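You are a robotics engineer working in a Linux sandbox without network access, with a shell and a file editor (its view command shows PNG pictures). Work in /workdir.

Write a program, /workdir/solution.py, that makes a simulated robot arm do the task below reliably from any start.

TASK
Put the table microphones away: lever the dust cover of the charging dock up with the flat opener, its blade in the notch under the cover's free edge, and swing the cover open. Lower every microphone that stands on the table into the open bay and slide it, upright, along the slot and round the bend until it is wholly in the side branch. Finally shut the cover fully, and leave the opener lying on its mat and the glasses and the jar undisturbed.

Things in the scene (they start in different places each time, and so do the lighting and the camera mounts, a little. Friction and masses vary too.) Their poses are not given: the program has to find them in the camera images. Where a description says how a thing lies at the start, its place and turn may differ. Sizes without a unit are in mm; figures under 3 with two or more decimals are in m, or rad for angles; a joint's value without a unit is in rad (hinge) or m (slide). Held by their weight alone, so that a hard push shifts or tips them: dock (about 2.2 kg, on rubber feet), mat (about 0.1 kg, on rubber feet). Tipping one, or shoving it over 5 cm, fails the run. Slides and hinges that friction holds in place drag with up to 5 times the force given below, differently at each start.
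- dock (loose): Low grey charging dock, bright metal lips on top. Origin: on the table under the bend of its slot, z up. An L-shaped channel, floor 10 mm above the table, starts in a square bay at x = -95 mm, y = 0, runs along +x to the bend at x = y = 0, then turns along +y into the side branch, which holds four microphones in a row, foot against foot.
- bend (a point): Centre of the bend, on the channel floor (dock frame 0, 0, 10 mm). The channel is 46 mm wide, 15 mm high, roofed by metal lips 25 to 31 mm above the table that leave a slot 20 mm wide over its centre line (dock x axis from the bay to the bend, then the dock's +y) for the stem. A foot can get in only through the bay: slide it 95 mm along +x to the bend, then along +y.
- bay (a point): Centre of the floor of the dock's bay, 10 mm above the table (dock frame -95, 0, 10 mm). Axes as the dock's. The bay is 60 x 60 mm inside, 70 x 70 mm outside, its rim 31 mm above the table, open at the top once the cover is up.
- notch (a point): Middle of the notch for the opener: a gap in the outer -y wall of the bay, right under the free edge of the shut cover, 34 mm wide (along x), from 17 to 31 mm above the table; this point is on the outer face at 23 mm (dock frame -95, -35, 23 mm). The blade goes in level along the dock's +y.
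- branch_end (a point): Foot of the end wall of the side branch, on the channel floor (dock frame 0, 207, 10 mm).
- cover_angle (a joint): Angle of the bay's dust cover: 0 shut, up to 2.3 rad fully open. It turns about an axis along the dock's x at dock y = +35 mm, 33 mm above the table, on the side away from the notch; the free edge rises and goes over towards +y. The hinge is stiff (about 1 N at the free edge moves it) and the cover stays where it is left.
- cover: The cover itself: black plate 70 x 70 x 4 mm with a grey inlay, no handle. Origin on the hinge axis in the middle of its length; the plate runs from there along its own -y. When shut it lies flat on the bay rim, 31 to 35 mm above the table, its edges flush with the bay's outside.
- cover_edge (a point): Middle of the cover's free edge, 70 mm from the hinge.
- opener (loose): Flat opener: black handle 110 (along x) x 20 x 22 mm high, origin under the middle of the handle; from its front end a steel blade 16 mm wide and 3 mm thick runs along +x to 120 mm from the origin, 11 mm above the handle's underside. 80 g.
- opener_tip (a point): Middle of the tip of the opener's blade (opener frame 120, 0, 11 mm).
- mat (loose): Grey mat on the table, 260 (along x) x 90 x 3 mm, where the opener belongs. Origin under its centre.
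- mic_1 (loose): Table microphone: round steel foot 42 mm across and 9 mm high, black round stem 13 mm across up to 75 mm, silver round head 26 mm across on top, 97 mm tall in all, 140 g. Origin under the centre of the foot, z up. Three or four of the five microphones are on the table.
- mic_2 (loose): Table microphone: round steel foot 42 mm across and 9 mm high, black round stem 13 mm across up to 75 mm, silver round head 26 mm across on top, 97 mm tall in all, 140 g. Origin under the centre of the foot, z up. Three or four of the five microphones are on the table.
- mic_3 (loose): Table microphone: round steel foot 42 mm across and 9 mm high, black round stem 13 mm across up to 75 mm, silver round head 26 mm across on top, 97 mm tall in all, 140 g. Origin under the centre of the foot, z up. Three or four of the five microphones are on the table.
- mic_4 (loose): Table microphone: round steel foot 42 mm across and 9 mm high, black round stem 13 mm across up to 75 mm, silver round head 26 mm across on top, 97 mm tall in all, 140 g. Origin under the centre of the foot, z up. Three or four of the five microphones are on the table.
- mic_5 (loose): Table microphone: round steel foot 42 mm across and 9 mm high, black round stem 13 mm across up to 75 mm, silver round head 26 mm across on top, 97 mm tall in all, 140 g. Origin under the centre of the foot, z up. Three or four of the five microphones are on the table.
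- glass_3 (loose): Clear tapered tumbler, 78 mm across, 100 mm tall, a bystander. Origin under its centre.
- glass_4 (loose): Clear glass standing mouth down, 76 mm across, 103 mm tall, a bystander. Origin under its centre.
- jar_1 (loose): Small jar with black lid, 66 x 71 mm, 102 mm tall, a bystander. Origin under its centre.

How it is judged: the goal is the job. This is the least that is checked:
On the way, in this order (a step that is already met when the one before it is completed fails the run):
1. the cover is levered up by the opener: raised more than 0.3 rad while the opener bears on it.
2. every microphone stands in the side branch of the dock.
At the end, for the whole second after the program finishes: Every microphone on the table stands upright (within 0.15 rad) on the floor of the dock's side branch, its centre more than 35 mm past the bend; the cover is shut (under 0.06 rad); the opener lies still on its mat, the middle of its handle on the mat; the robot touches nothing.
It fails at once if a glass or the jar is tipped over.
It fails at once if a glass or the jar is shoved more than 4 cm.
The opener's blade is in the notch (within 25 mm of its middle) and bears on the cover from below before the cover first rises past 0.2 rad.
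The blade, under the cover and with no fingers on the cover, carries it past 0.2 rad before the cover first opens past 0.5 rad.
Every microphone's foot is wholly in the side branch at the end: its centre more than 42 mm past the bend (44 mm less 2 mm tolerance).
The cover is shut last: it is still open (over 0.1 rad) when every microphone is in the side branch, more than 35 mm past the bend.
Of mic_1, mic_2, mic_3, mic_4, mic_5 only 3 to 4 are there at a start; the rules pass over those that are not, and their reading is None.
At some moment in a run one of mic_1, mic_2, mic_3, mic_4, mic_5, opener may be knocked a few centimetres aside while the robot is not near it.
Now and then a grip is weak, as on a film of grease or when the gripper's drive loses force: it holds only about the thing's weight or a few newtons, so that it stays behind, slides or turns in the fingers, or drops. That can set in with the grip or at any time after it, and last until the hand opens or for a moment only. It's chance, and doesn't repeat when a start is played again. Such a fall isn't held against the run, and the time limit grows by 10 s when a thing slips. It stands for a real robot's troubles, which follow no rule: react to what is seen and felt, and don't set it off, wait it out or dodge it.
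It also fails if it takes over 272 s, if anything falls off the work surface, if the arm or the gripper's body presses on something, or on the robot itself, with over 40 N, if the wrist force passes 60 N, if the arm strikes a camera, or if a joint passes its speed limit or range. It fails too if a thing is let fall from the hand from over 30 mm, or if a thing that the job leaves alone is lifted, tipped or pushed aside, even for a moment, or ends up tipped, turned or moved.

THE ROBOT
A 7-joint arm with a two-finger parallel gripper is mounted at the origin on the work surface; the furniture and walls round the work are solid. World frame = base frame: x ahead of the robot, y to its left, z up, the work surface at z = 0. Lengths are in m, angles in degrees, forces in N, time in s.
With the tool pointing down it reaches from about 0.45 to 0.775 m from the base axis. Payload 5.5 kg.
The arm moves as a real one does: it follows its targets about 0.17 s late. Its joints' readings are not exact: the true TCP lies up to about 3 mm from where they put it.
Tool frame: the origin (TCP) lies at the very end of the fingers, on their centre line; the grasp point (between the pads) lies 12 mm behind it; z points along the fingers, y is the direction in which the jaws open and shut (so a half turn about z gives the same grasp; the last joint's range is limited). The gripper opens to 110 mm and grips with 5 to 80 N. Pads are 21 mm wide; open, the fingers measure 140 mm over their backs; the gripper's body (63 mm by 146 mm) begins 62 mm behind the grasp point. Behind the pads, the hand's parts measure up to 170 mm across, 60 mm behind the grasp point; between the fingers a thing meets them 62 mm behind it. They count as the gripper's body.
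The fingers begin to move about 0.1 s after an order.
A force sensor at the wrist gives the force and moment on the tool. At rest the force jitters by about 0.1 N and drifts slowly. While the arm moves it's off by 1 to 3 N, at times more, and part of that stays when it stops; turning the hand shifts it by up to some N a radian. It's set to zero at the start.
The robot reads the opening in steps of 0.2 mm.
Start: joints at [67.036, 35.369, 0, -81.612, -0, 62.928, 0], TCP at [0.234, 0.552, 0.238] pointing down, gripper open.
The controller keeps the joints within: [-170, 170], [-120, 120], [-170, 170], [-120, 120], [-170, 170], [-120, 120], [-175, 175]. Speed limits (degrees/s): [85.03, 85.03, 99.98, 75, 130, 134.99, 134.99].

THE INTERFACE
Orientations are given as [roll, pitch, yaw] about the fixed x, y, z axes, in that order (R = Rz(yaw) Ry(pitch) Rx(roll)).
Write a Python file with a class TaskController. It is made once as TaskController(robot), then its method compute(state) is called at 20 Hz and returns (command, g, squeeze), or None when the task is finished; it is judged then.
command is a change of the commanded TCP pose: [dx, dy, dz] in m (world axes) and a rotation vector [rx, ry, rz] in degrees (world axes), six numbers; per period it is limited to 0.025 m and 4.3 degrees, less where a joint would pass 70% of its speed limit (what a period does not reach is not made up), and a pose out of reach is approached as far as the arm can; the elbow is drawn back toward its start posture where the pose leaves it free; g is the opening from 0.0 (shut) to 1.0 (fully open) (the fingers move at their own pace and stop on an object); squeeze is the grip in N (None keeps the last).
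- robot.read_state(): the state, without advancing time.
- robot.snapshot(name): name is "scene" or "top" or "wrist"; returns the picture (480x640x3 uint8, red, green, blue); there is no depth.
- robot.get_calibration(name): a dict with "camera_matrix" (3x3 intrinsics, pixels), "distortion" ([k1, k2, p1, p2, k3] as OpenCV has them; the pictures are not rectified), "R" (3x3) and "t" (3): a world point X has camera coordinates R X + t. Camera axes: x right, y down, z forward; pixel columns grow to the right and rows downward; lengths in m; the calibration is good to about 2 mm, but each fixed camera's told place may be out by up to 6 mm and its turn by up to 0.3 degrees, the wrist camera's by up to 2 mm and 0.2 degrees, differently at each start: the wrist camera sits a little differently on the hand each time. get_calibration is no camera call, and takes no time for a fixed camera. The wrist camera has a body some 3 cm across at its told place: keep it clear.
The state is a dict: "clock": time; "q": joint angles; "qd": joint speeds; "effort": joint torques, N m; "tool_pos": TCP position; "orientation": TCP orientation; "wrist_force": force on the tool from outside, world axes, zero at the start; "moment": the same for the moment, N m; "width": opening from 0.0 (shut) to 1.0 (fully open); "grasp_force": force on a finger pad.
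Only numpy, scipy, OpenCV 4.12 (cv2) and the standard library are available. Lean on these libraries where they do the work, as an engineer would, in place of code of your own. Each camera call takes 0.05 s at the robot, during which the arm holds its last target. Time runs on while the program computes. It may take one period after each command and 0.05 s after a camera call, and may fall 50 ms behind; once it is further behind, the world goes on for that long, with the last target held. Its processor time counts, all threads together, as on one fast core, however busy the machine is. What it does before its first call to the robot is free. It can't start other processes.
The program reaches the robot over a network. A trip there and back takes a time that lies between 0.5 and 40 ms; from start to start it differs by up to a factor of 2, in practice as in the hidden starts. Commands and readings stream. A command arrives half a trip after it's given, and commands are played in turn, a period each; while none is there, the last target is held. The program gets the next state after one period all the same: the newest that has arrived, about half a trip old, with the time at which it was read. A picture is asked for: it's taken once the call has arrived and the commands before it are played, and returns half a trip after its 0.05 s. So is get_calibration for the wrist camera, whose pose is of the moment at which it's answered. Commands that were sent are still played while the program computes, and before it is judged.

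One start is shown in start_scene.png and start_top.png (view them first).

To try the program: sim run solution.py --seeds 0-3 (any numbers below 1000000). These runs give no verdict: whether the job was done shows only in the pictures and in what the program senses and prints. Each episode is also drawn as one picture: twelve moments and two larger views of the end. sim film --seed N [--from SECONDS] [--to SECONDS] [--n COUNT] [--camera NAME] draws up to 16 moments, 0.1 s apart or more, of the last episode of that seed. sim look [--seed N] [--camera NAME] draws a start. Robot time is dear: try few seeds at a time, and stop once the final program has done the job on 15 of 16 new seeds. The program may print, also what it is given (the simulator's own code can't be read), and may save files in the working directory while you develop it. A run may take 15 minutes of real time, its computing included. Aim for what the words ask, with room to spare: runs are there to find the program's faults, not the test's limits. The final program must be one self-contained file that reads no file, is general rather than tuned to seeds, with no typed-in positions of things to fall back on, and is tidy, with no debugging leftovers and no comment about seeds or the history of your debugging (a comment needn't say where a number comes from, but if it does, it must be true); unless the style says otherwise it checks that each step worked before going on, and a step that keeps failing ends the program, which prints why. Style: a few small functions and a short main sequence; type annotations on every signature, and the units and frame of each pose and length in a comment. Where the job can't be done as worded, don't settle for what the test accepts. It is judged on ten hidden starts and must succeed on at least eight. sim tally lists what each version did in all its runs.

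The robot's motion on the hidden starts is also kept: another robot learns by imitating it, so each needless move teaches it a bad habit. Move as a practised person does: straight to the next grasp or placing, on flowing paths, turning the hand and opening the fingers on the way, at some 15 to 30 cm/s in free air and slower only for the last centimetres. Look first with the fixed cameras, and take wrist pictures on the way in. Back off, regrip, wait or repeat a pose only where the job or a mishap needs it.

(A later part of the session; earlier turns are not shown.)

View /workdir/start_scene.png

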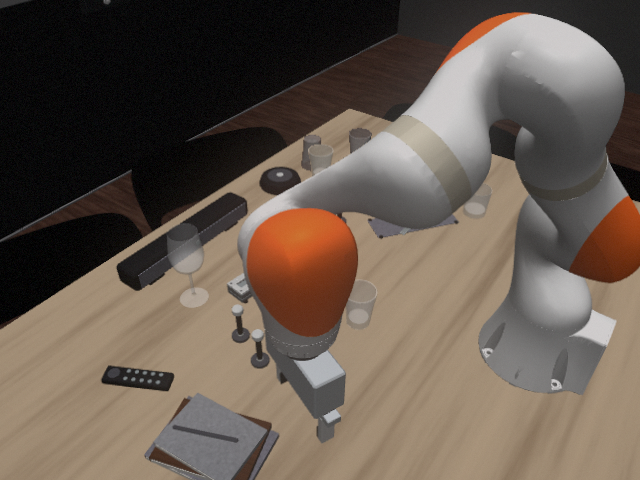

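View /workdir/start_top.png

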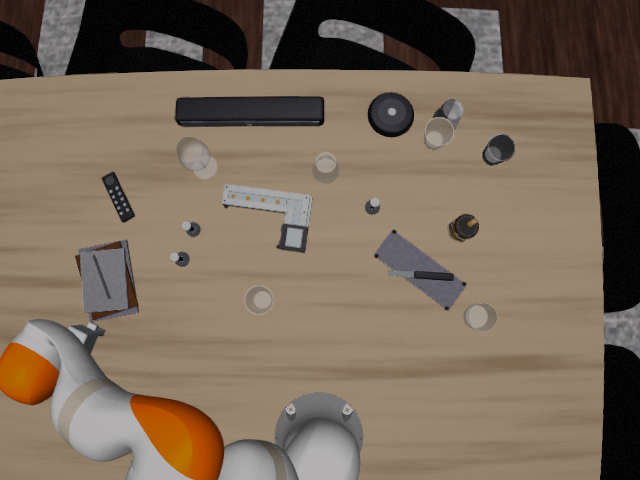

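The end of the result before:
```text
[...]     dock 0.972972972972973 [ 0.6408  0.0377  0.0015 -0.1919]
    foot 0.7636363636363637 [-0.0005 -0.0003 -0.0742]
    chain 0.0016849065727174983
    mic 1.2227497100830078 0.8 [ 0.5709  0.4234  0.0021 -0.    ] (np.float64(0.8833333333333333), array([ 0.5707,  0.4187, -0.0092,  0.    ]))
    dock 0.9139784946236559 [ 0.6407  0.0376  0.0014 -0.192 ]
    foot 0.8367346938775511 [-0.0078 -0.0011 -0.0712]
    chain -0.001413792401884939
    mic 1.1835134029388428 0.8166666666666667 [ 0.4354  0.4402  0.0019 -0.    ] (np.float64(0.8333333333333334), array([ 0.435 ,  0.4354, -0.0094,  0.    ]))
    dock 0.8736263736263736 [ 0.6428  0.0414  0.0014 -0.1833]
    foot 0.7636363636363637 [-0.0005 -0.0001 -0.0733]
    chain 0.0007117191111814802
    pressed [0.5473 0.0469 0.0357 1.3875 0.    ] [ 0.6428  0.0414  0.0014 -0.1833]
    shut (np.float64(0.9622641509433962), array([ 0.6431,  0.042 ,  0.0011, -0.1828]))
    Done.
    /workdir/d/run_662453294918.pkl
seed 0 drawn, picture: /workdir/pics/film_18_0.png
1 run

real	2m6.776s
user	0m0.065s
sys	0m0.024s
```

```bash
cd /workdir; python3 show.py d/run_662453294918.pkl
```

View /workdir/m.png

View /workdir/m2.png

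View /workdir/pics/film_18_0.png

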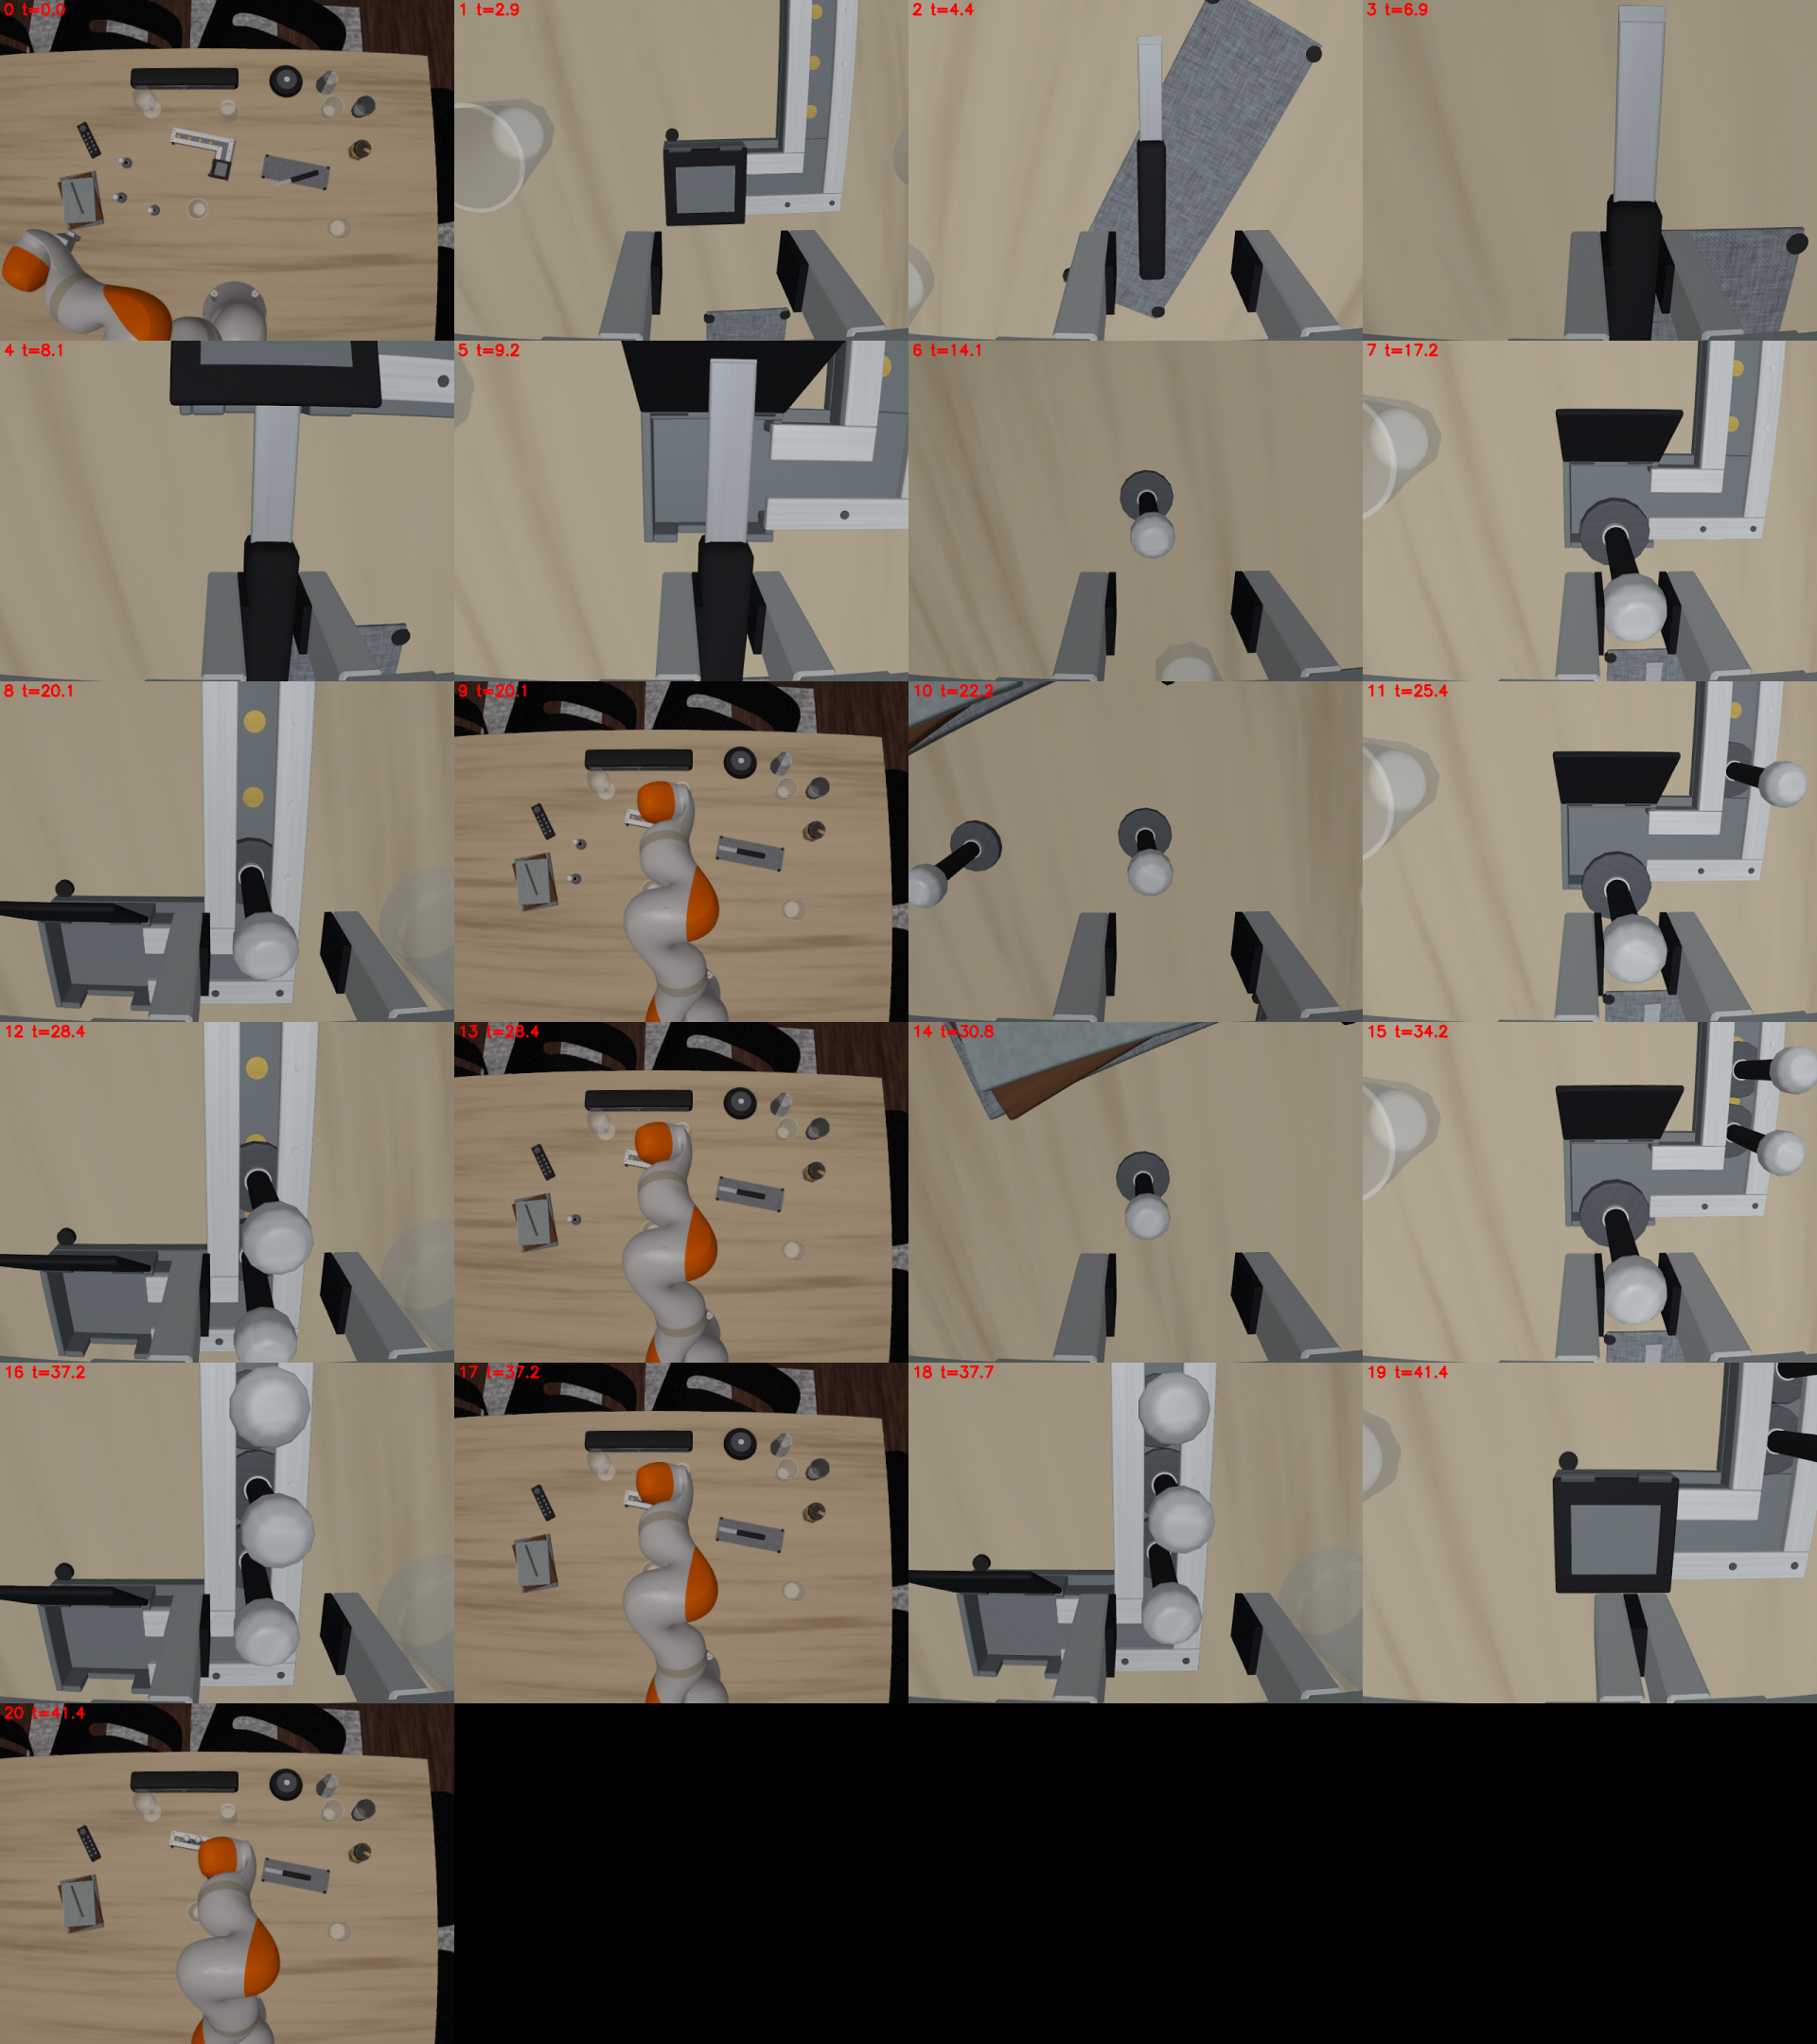

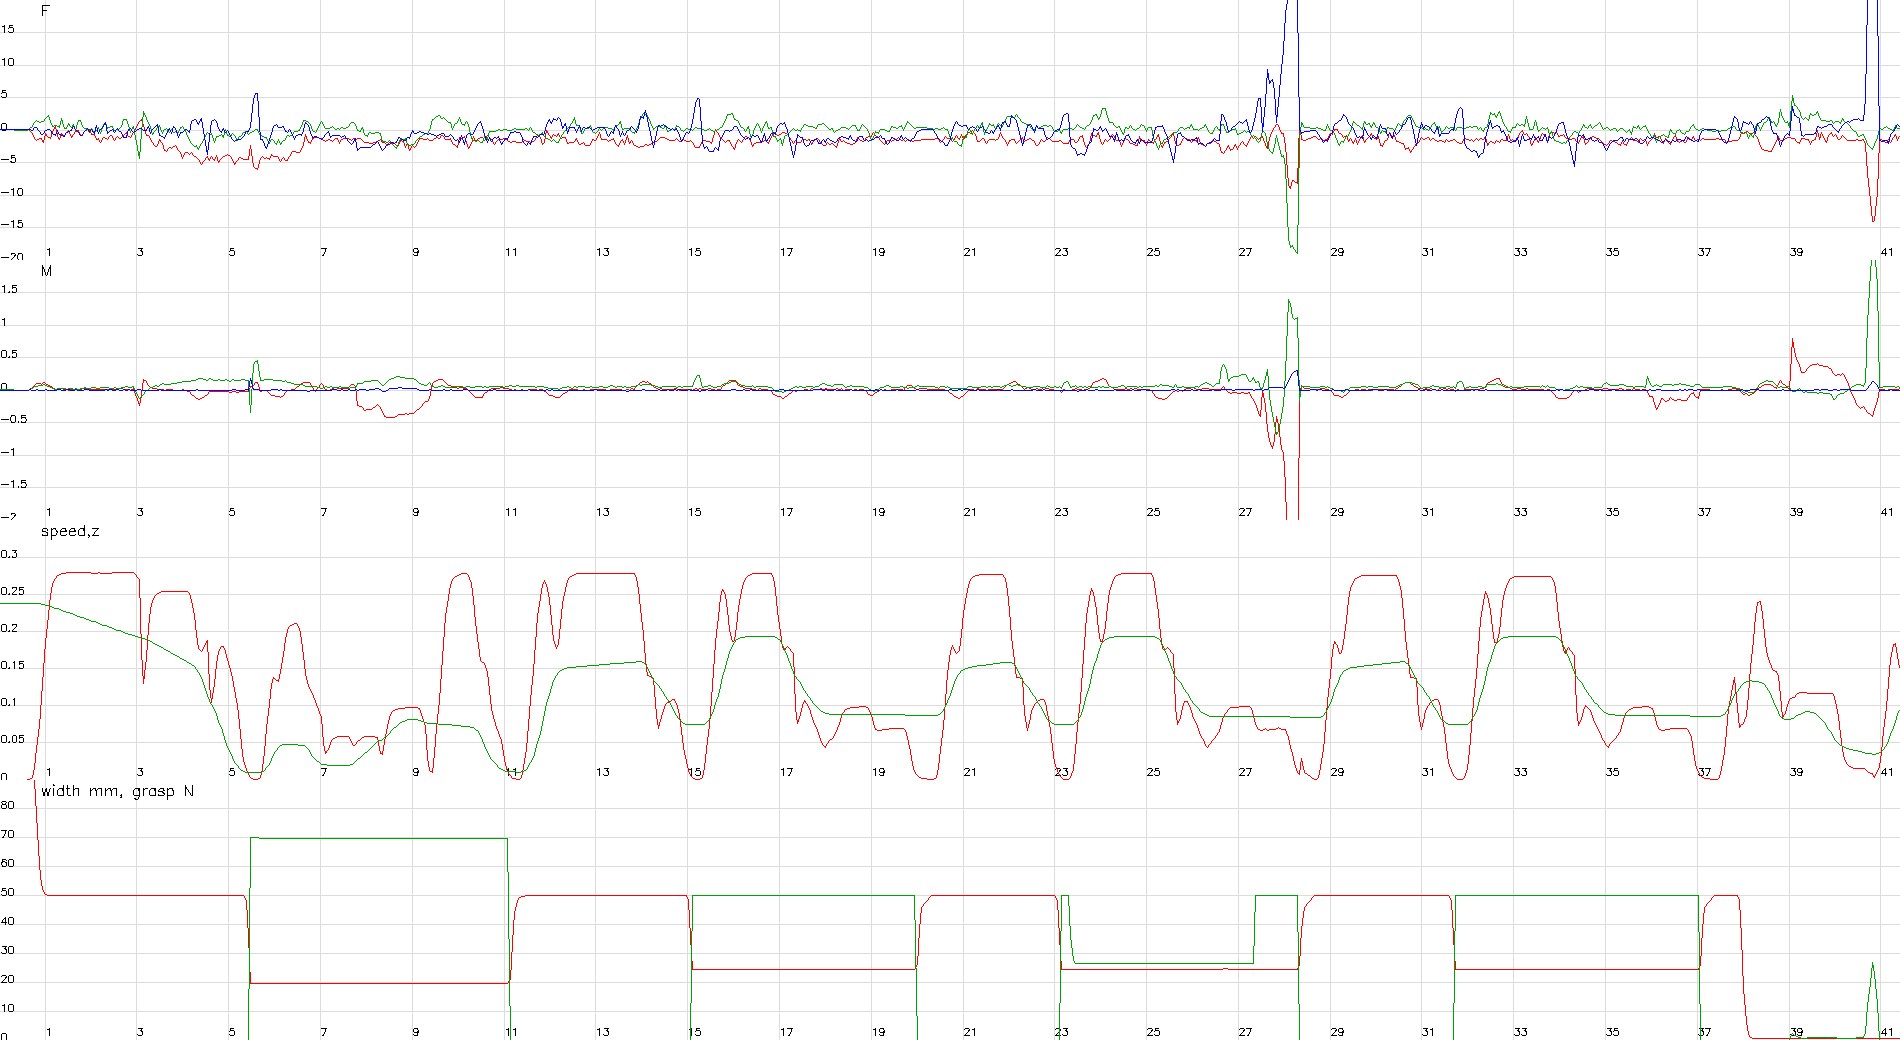

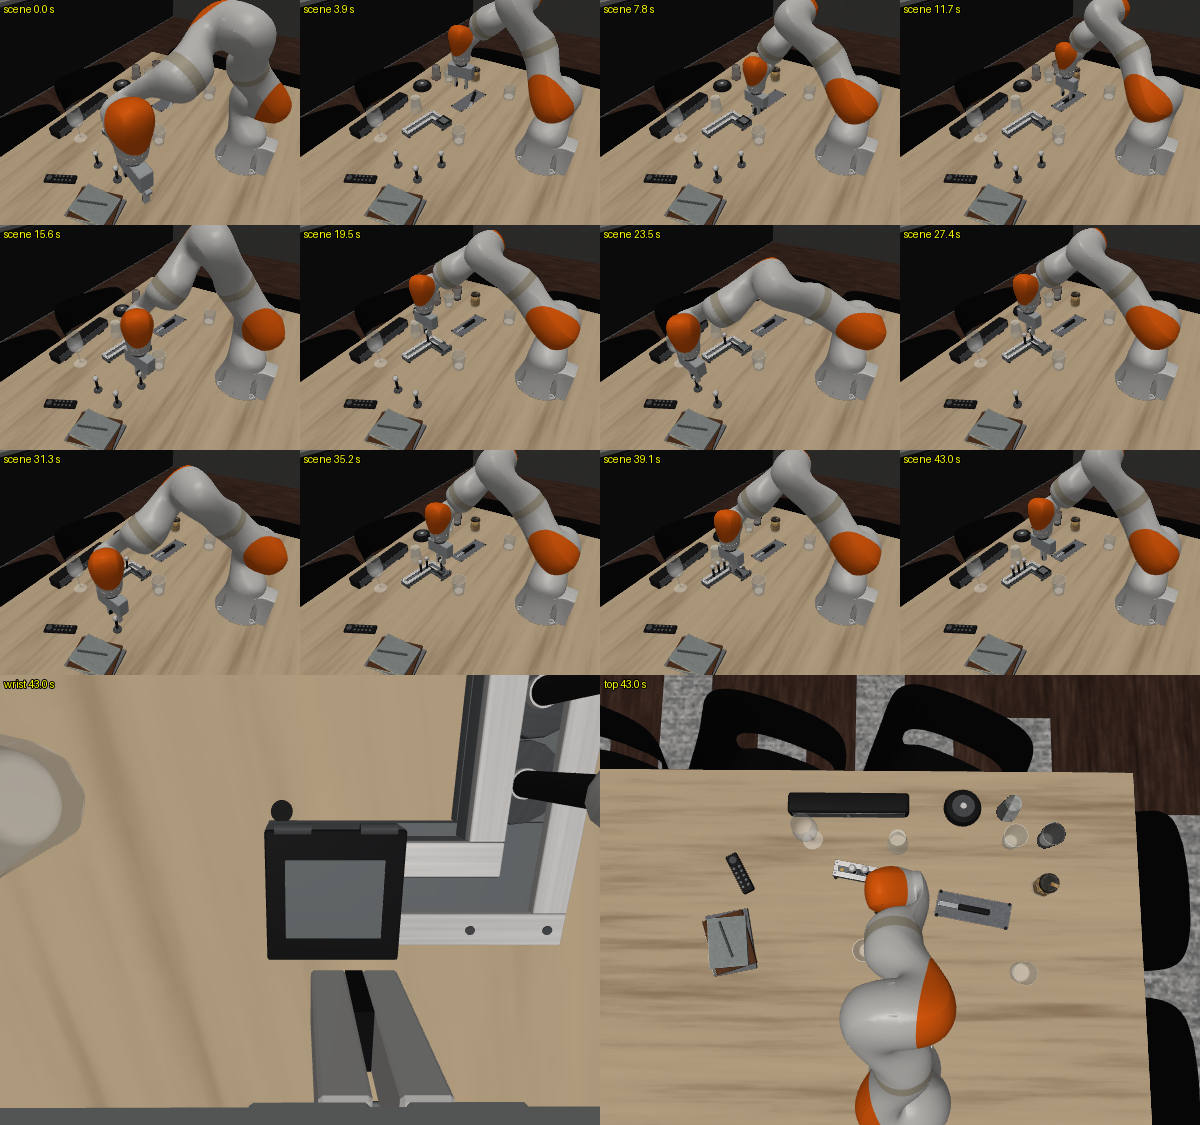

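```bash
cd /workdir; cat > tr.py <<'E'
import pickle,sys,numpy as np
np.set_printoptions(precision=1,suppress=True,linewidth=200,floatmode='fixed')
log,views=pickle.load(open(sys.argv[1],'rb'))
a=list(map(float,sys.argv[2:]))
for t0,t1 in zip(a[::2],a[1::2]):
  for s,p,g,w in log:
    if t0<=s['clock']<=t1: print('%.2f'%s['clock'],s['tool_pos']*1e3,(p[:3]-s['tool_pos'])*1e3,s['wrist_force'],'M',s['moment']*10,'w %.1f g %.1f'%(s['width']*110,s['grasp_force']),w)
  print()
E
python3 tr.py d/run_662453294918.pkl 22.9 23.7 26.4 28.5 40.3 41.1
```

```text
22.90 [570.9 423.3  78.6] [ 0.1  0.1 -4.6] [-1.5  0.6 -1.1] M [ 0.1  0.4 -0.0] w 50.1 g 0.0 pick_mic/grip/wait
22.95 [570.8 423.3  76.4] [ 0.1  0.1 -2.4] [-1.8  0.4 -0.9] M [ 0.1  0.4 -0.1] w 50.1 g 0.0 pick_mic/grip/wait
23.00 [570.8 423.3  75.2] [ 0.1  0.1 -1.2] [-1.8 -0.2 -0.2] M [-0.0  0.5 -0.0] w 50.1 g 0.0 pick_mic/grip/wait
23.05 [570.9 423.3  74.6] [ 0.1  0.0 -0.6] [-1.8 -0.2  0.1] M [-0.0  0.4 -0.1] w 48.4 g 0.0 pick_mic/grip/wait
23.10 [570.9 423.4  74.3] [ 0.0  0.0 -0.3] [-1.6  0.0  0.1] M [-0.0  0.5 -0.1] w 35.8 g 0.0 pick_mic/grip/wait
23.15 [570.9 423.4  74.2] [ 0.0  0.0 -0.2] [-1.8 -0.5  0.9] M [-0.4  0.3 -0.1] w 24.3 g 50.0 pick_mic/grip/wait
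23.20 [570.9 423.4  74.1] [-0.0 -0.0 -0.1] [-2.1  0.1  2.2] M [ 0.0  1.0 -0.1] w 24.3 g 50.0 pick_mic/grip/wait
23.25 [570.9 423.4  74.1] [-0.0 -0.0  0.9] [-2.1  0.1  2.5] M [-0.0  1.3 -0.1] w 24.3 g 50.0 stow_mic/move
23.30 [570.9 423.4  74.1] [-0.0 -0.1  3.8] [-2.1  0.2  2.4] M [-0.0  1.2 -0.1] w 24.3 g 50.0 stow_mic/move
23.35 [570.9 423.4  74.3] [ 0.0 -0.0  8.6] [-1.5  0.2 -2.3] M [-0.0  0.4 -0.1] w 24.6 g 36.0 stow_mic/move
23.40 [570.8 423.3  75.0] [ 0.1  0.1 14.8] [-1.5  0.1 -2.8] M [ 0.0  0.6 -0.1] w 24.6 g 27.3 stow_mic/move
23.45 [570.7 423.3  77.0] [ 0.2  0.1 21.7] [-1.9  0.4 -3.1] M [ 0.2  0.6 -0.0] w 24.6 g 26.5 stow_mic/move
23.50 [570.7 423.3  80.6] [ 0.2  0.1 28.9] [-1.8  0.8 -3.9] M [ 0.0  0.4 -0.2] w 24.6 g 26.4 stow_mic/move
23.55 [570.7 423.3  86.0] [ 0.2  0.1 36.4] [-1.0  0.5 -3.6] M [ 0.1  0.5 -0.1] w 24.6 g 26.3 stow_mic/move
23.60 [570.7 423.3  93.3] [ 0.2  0.1 43.0] [-0.9  0.2 -3.7] M [-0.0  0.4 -0.0] w 24.6 g 26.3 stow_mic/move
23.65 [570.8 423.3 102.5] [ 0.1  0.1 47.7] [-2.2  0.1 -3.9] M [ 0.1  0.6 -0.1] w 24.6 g 26.3 stow_mic/move
23.70 [570.9 423.4 113.5] [ 0.0 -0.7 49.5] [-2.7  0.5 -3.2] M [0.1 0.5 0.0] w 24.6 g 26.3 stow_mic/move

26.43 [555.4  62.1  85.5] [11.4 -2.2 -0.4] [-1.6 -0.5 -1.8] M [0.0 0.6 0.0] w 24.6 g 26.3 stow_mic/move
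26.48 [558.1  61.6  85.3] [12.7 -2.5 -0.2] [-1.8  0.3 -1.3] M [ 0.1  0.7 -0.1] w 24.6 g 26.3 stow_mic/move
26.53 [561.0  61.0  85.2] [14.6 -2.8 -0.1] [-1.9  0.6 -1.6] M [ 0.1  1.0 -0.0] w 24.6 g 26.3 stow_mic/move
26.58 [564.2  60.4  85.1] [16.2 -3.2 -0.0] [-2.2 -0.1 -1.5] M [ 0.1  1.0 -0.1] w 24.6 g 26.3 stow_mic/move
26.63 [567.9  59.7  85.1] [17.3 -3.4 -0.0] [-3.5  0.9  2.3] M [0.3 3.4 0.0] w 24.6 g 26.3 stow_mic/move
26.68 [572.1  58.9  85.1] [18.0 -3.5 -0.0] [-3.6  0.8  2.2] M [0.5 4.0 0.1] w 24.8 g 26.3 stow_mic/move
26.73 [576.6  58.0  85.1] [18.3 -3.6 -0.0] [-3.0 -0.4  1.0] M [-0.1  3.1  0.0] w 24.8 g 26.3 stow_mic/move
26.78 [581.3  57.1  85.1] [18.5 -3.6 -0.0] [-2.4 -0.5 -0.3] M [-0.4  1.3  0.1] w 24.6 g 26.3 stow_mic/move
26.83 [586.0  56.2  85.1] [18.5 -3.6  0.0] [-3.1 -0.1 -0.1] M [-0.5  1.7  0.0] w 24.6 g 26.3 stow_mic/move
26.88 [590.8  55.3  85.1] [18.6 -3.6  0.0] [-2.9  0.1  0.6] M [-0.4  2.1 -0.0] w 24.6 g 26.3 stow_mic/move
26.93 [595.6  54.3  85.1] [18.6 -3.6 -0.0] [-2.2  0.3  0.7] M [-0.4  2.1  0.1] w 24.6 g 26.3 stow_mic/move
26.98 [600.4  53.4  85.1] [18.6 -3.6 -0.0] [-3.0 -0.7  1.1] M [-0.6  2.1  0.1] w 24.6 g 26.3 stow_mic/move
27.03 [605.2  52.4  85.1] [18.6 -3.6 -0.0] [-2.4 -0.5  1.2] M [-0.6  2.2  0.0] w 24.6 g 26.3 stow_mic/move
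27.08 [610.1  51.5  85.1] [18.6 -3.6 -0.0] [-1.8 -0.4  1.0] M [-0.5  2.3  0.0] w 24.6 g 26.3 stow_mic/move
27.13 [614.9  50.6  85.1] [18.6 -3.5 -0.0] [-2.2 -0.1  1.3] M [-0.5  2.4  0.1] w 24.6 g 26.3 stow_mic/move
27.18 [619.7  49.6  85.1] [18.3 -1.8 -0.0] [-2.6 -0.4  1.6] M [-0.6  2.2  0.1] w 24.6 g 26.3 stow_mic/move
27.23 [624.6  48.7  85.1] [16.5  1.7 -0.0] [-1.6 -0.1 -0.3] M [-0.4  1.3  0.0] w 24.6 g 26.3 stow_mic/move
27.28 [629.3  48.1  85.1] [13.3  5.7  0.0] [-1.0 -0.9 -0.3] M [-1.1  1.5  0.1] w 24.6 g 26.3 stow_mic/move
27.33 [633.7  48.4  85.1] [ 9.7  8.8 -0.0] [-1.4 -0.9  0.9] M [-1.4  1.9 -0.0] w 24.6 g 26.3 stow_mic/move
27.38 [637.2  49.7  85.1] [ 6.7 10.9 -0.0] [-1.1 -1.4  2.2] M [-2.1  1.2  0.1] w 24.3 g 50.0 stow_mic/move
27.43 [639.9  51.9  85.2] [ 4.8 12.0 -0.1] [-1.4 -1.9  4.8] M [-3.5  1.4  0.1] w 24.3 g 50.0 stow_mic/move
27.48 [641.7  54.7  85.2] [ 3.6 12.7 -0.1] [-1.2 -1.6  4.8] M [-4.1  0.2  0.1] w 24.3 g 50.0 stow_mic/move
27.53 [642.9  57.8  85.2] [ 3.1 12.9 -0.1] [-0.9 -0.0 -0.2] M [-0.0  0.3 -0.1] w 24.3 g 50.0 stow_mic/move
27.58 [643.8  61.1  85.1] [ 2.8 13.0 -0.0] [-2.2 -0.5  4.2] M [-2.4  1.7  0.0] w 24.3 g 50.0 stow_mic/move
27.63 [644.7  64.3  85.3] [ 2.6 13.1 -0.2] [-2.9 -2.3  9.3] M [-6.1  3.1  0.0] w 24.3 g 50.0 stow_mic/move
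27.68 [645.6  67.6  85.4] [ 2.4 13.3 -0.3] [-1.3 -3.2  7.2] M [-7.8 -1.0  0.3] w 24.3 g 50.0 stow_mic/move
27.73 [646.4  70.9  85.4] [ 2.2 13.3 -0.4] [-0.1 -3.6  7.7] M [-8.9 -3.8  0.4] w 24.3 g 50.0 stow_mic/move
27.78 [647.2  74.2  85.5] [ 2.1 13.4 -0.4] [ 0.3 -2.5  6.1] M [-7.8 -5.2  0.4] w 24.3 g 50.0 stow_mic/move
27.83 [647.8  77.7  85.4] [ 2.1 13.3 -0.4] [ 0.9 -0.9  1.2] M [-4.1 -6.8  0.5] w 24.3 g 50.0 stow_mic/move
27.88 [648.4  81.1  85.3] [ 2.1 13.2 -0.7] [ 0.7 -2.0  4.2] M [-5.5 -6.3  0.3] w 24.3 g 50.0 stow_mic/move
27.93 [649.1  84.4  85.4] [ 2.1 13.3 -1.2] [-0.5 -4.1  9.5] M [-9.0 -4.1  0.3] w 24.3 g 50.0 stow_mic/move
27.98 [649.9  87.7  85.4] [ 1.9 12.7 -1.7] [-0.6 -3.9 12.3] M [-9.6 -2.3  0.3] w 24.3 g 50.0 stow_mic/move
28.03 [650.6  91.1  85.3] [ 1.4 10.3 -1.7] [-2.3 -5.6 18.0] M [-14.6   2.5   0.5] w 24.3 g 50.0 stow_mic/move
28.08 [651.0  93.9  85.1] [ 1.0  7.5 -1.5] [ -8.5 -16.7  22.3] M [-35.1  13.9   1.3] w 24.3 g 50.0 stow_mic/release/wait
28.13 [651.3  96.0  84.8] [ 0.6  5.4 -1.2] [ -9.0 -18.1  27.0] M [-38.4  13.4   1.9] w 24.3 g 50.0 stow_mic/release/wait
28.18 [651.9  97.7  84.7] [ 0.1  3.7 -1.1] [ -7.8 -17.8  28.3] M [-37.2  11.1   2.5] w 24.3 g 50.0 stow_mic/release/wait
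28.23 [652.2  98.8  84.7] [-0.2  2.6 -1.1] [ -7.9 -18.4  29.3] M [-38.3  10.8   2.8] w 24.3 g 50.0 stow_mic/release/wait
28.28 [652.3  99.3  84.7] [-0.4  2.1 -1.1] [ -8.2 -18.9  30.1] M [-39.1  11.2   3.0] w 24.3 g 50.0 stow_mic/release/wait
28.33 [652.4  99.6  84.6] [-0.5  1.8 -1.0] [ 1.1 -1.5  0.3] M [-1.2 -1.6 -0.0] w 26.0 g 0.0 stow_mic/release/wait
28.38 [652.1 100.9  83.9] [-0.1  0.5 -0.3] [-1.4  1.1 -0.6] M [ 0.7  0.5 -0.0] w 38.1 g 0.0 stow_mic/release/wait
28.43 [651.9 101.3  83.7] [-0.0  0.1 -0.1] [-1.6  0.4 -0.2] M [ 0.3  0.5 -0.1] w 45.9 g 0.0 stow_mic/release/wait

40.32 [547.3  47.2  41.6] [-0.1 -0.1 -3.1] [-1.5  0.7  1.1] M [0.4 0.2 0.0] w 0.5 g 0.7 shut_cover/move
40.37 [547.3  47.1  40.7] [-0.0 -0.0 -3.0] [-1.6  0.2  1.4] M [-0.6  0.5 -0.0] w 0.5 g 0.7 shut_cover/move
40.42 [547.3  47.1  40.0] [-0.0  0.0 -2.9] [-1.7 -0.2  1.7] M [-1.3  0.6 -0.0] w 0.5 g 0.7 shut_cover/move
40.47 [547.3  47.0  39.2] [-0.0  0.1 -2.9] [-1.5 -0.4  1.6] M [-2.2  0.8 -0.1] w 0.5 g 0.7 shut_cover/move
40.52 [547.3  47.0  38.4] [-0.0  0.1 -2.9] [-1.6 -0.9  1.7] M [-2.5  0.9 -0.1] w 0.5 g 0.7 shut_cover/move
40.57 [547.3  47.0  37.7] [-0.0  0.1 -2.9] [-1.6 -0.9  1.4] M [-2.8  0.8 -0.1] w 0.5 g 0.7 shut_cover/move
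40.62 [547.3  47.0  37.0] [-0.0  0.1 -2.9] [-1.5 -0.7  1.4] M [-2.6  0.6 -0.1] w 0.5 g 0.7 shut_cover/move
40.67 [547.3  47.0  36.2] [-0.0  0.1 -2.9] [-2.2 -1.3  4.9] M [-3.0  1.2 -0.1] w 0.5 g 2.6 shut_cover/move
40.72 [547.3  46.9  35.7] [-0.1  0.1 -3.1] [-6.7 -2.3 24.3] M [-3.4 10.2  0.3] w 0.5 g 12.0 shut_cover/move
40.77 [547.4  46.9  35.2] [-0.1  0.0  0.4] [-10.8  -2.7  39.2] M [-3.8 18.1  0.8] w 0.5 g 19.6 shut_cover/move/halt
40.82 [547.5  46.9  34.8] [-0.2  0.0  1.8] [-14.1  -3.1  53.0] M [-4.1 25.2  1.2] w 0.5 g 26.7 shut_cover/move
40.87 [547.5  46.9  35.0] [-0.1  0.0  4.2] [-13.9  -2.2  45.3] M [-3.0 24.2  1.2] w 0.5 g 22.9 shut_cover/move
40.92 [547.4  46.9  35.6] [-0.1  0.0  8.0] [-9.6 -1.2 25.2] M [-1.5 16.1  0.7] w 0.5 g 12.6 shut_cover/move
40.97 [547.3  46.9  36.4] [ 0.0  0.0 13.3] [-1.4  0.2 -1.6] M [ 0.1  0.4 -0.1] w 0.5 g 0.0 shut_cover/move
41.02 [547.3  46.9  38.3] [ 0.1 -0.0 19.4] [-1.4  0.1 -1.7] M [ 0.1  0.4 -0.0] w 0.5 g 0.0 shut_cover/move
41.07 [547.2  46.9  41.6] [ 0.1  0.0 25.7] [-1.7  0.2 -1.6] M [ 0.1  0.5 -0.1] w 0.5 g 0.0 shut_cover/move
```

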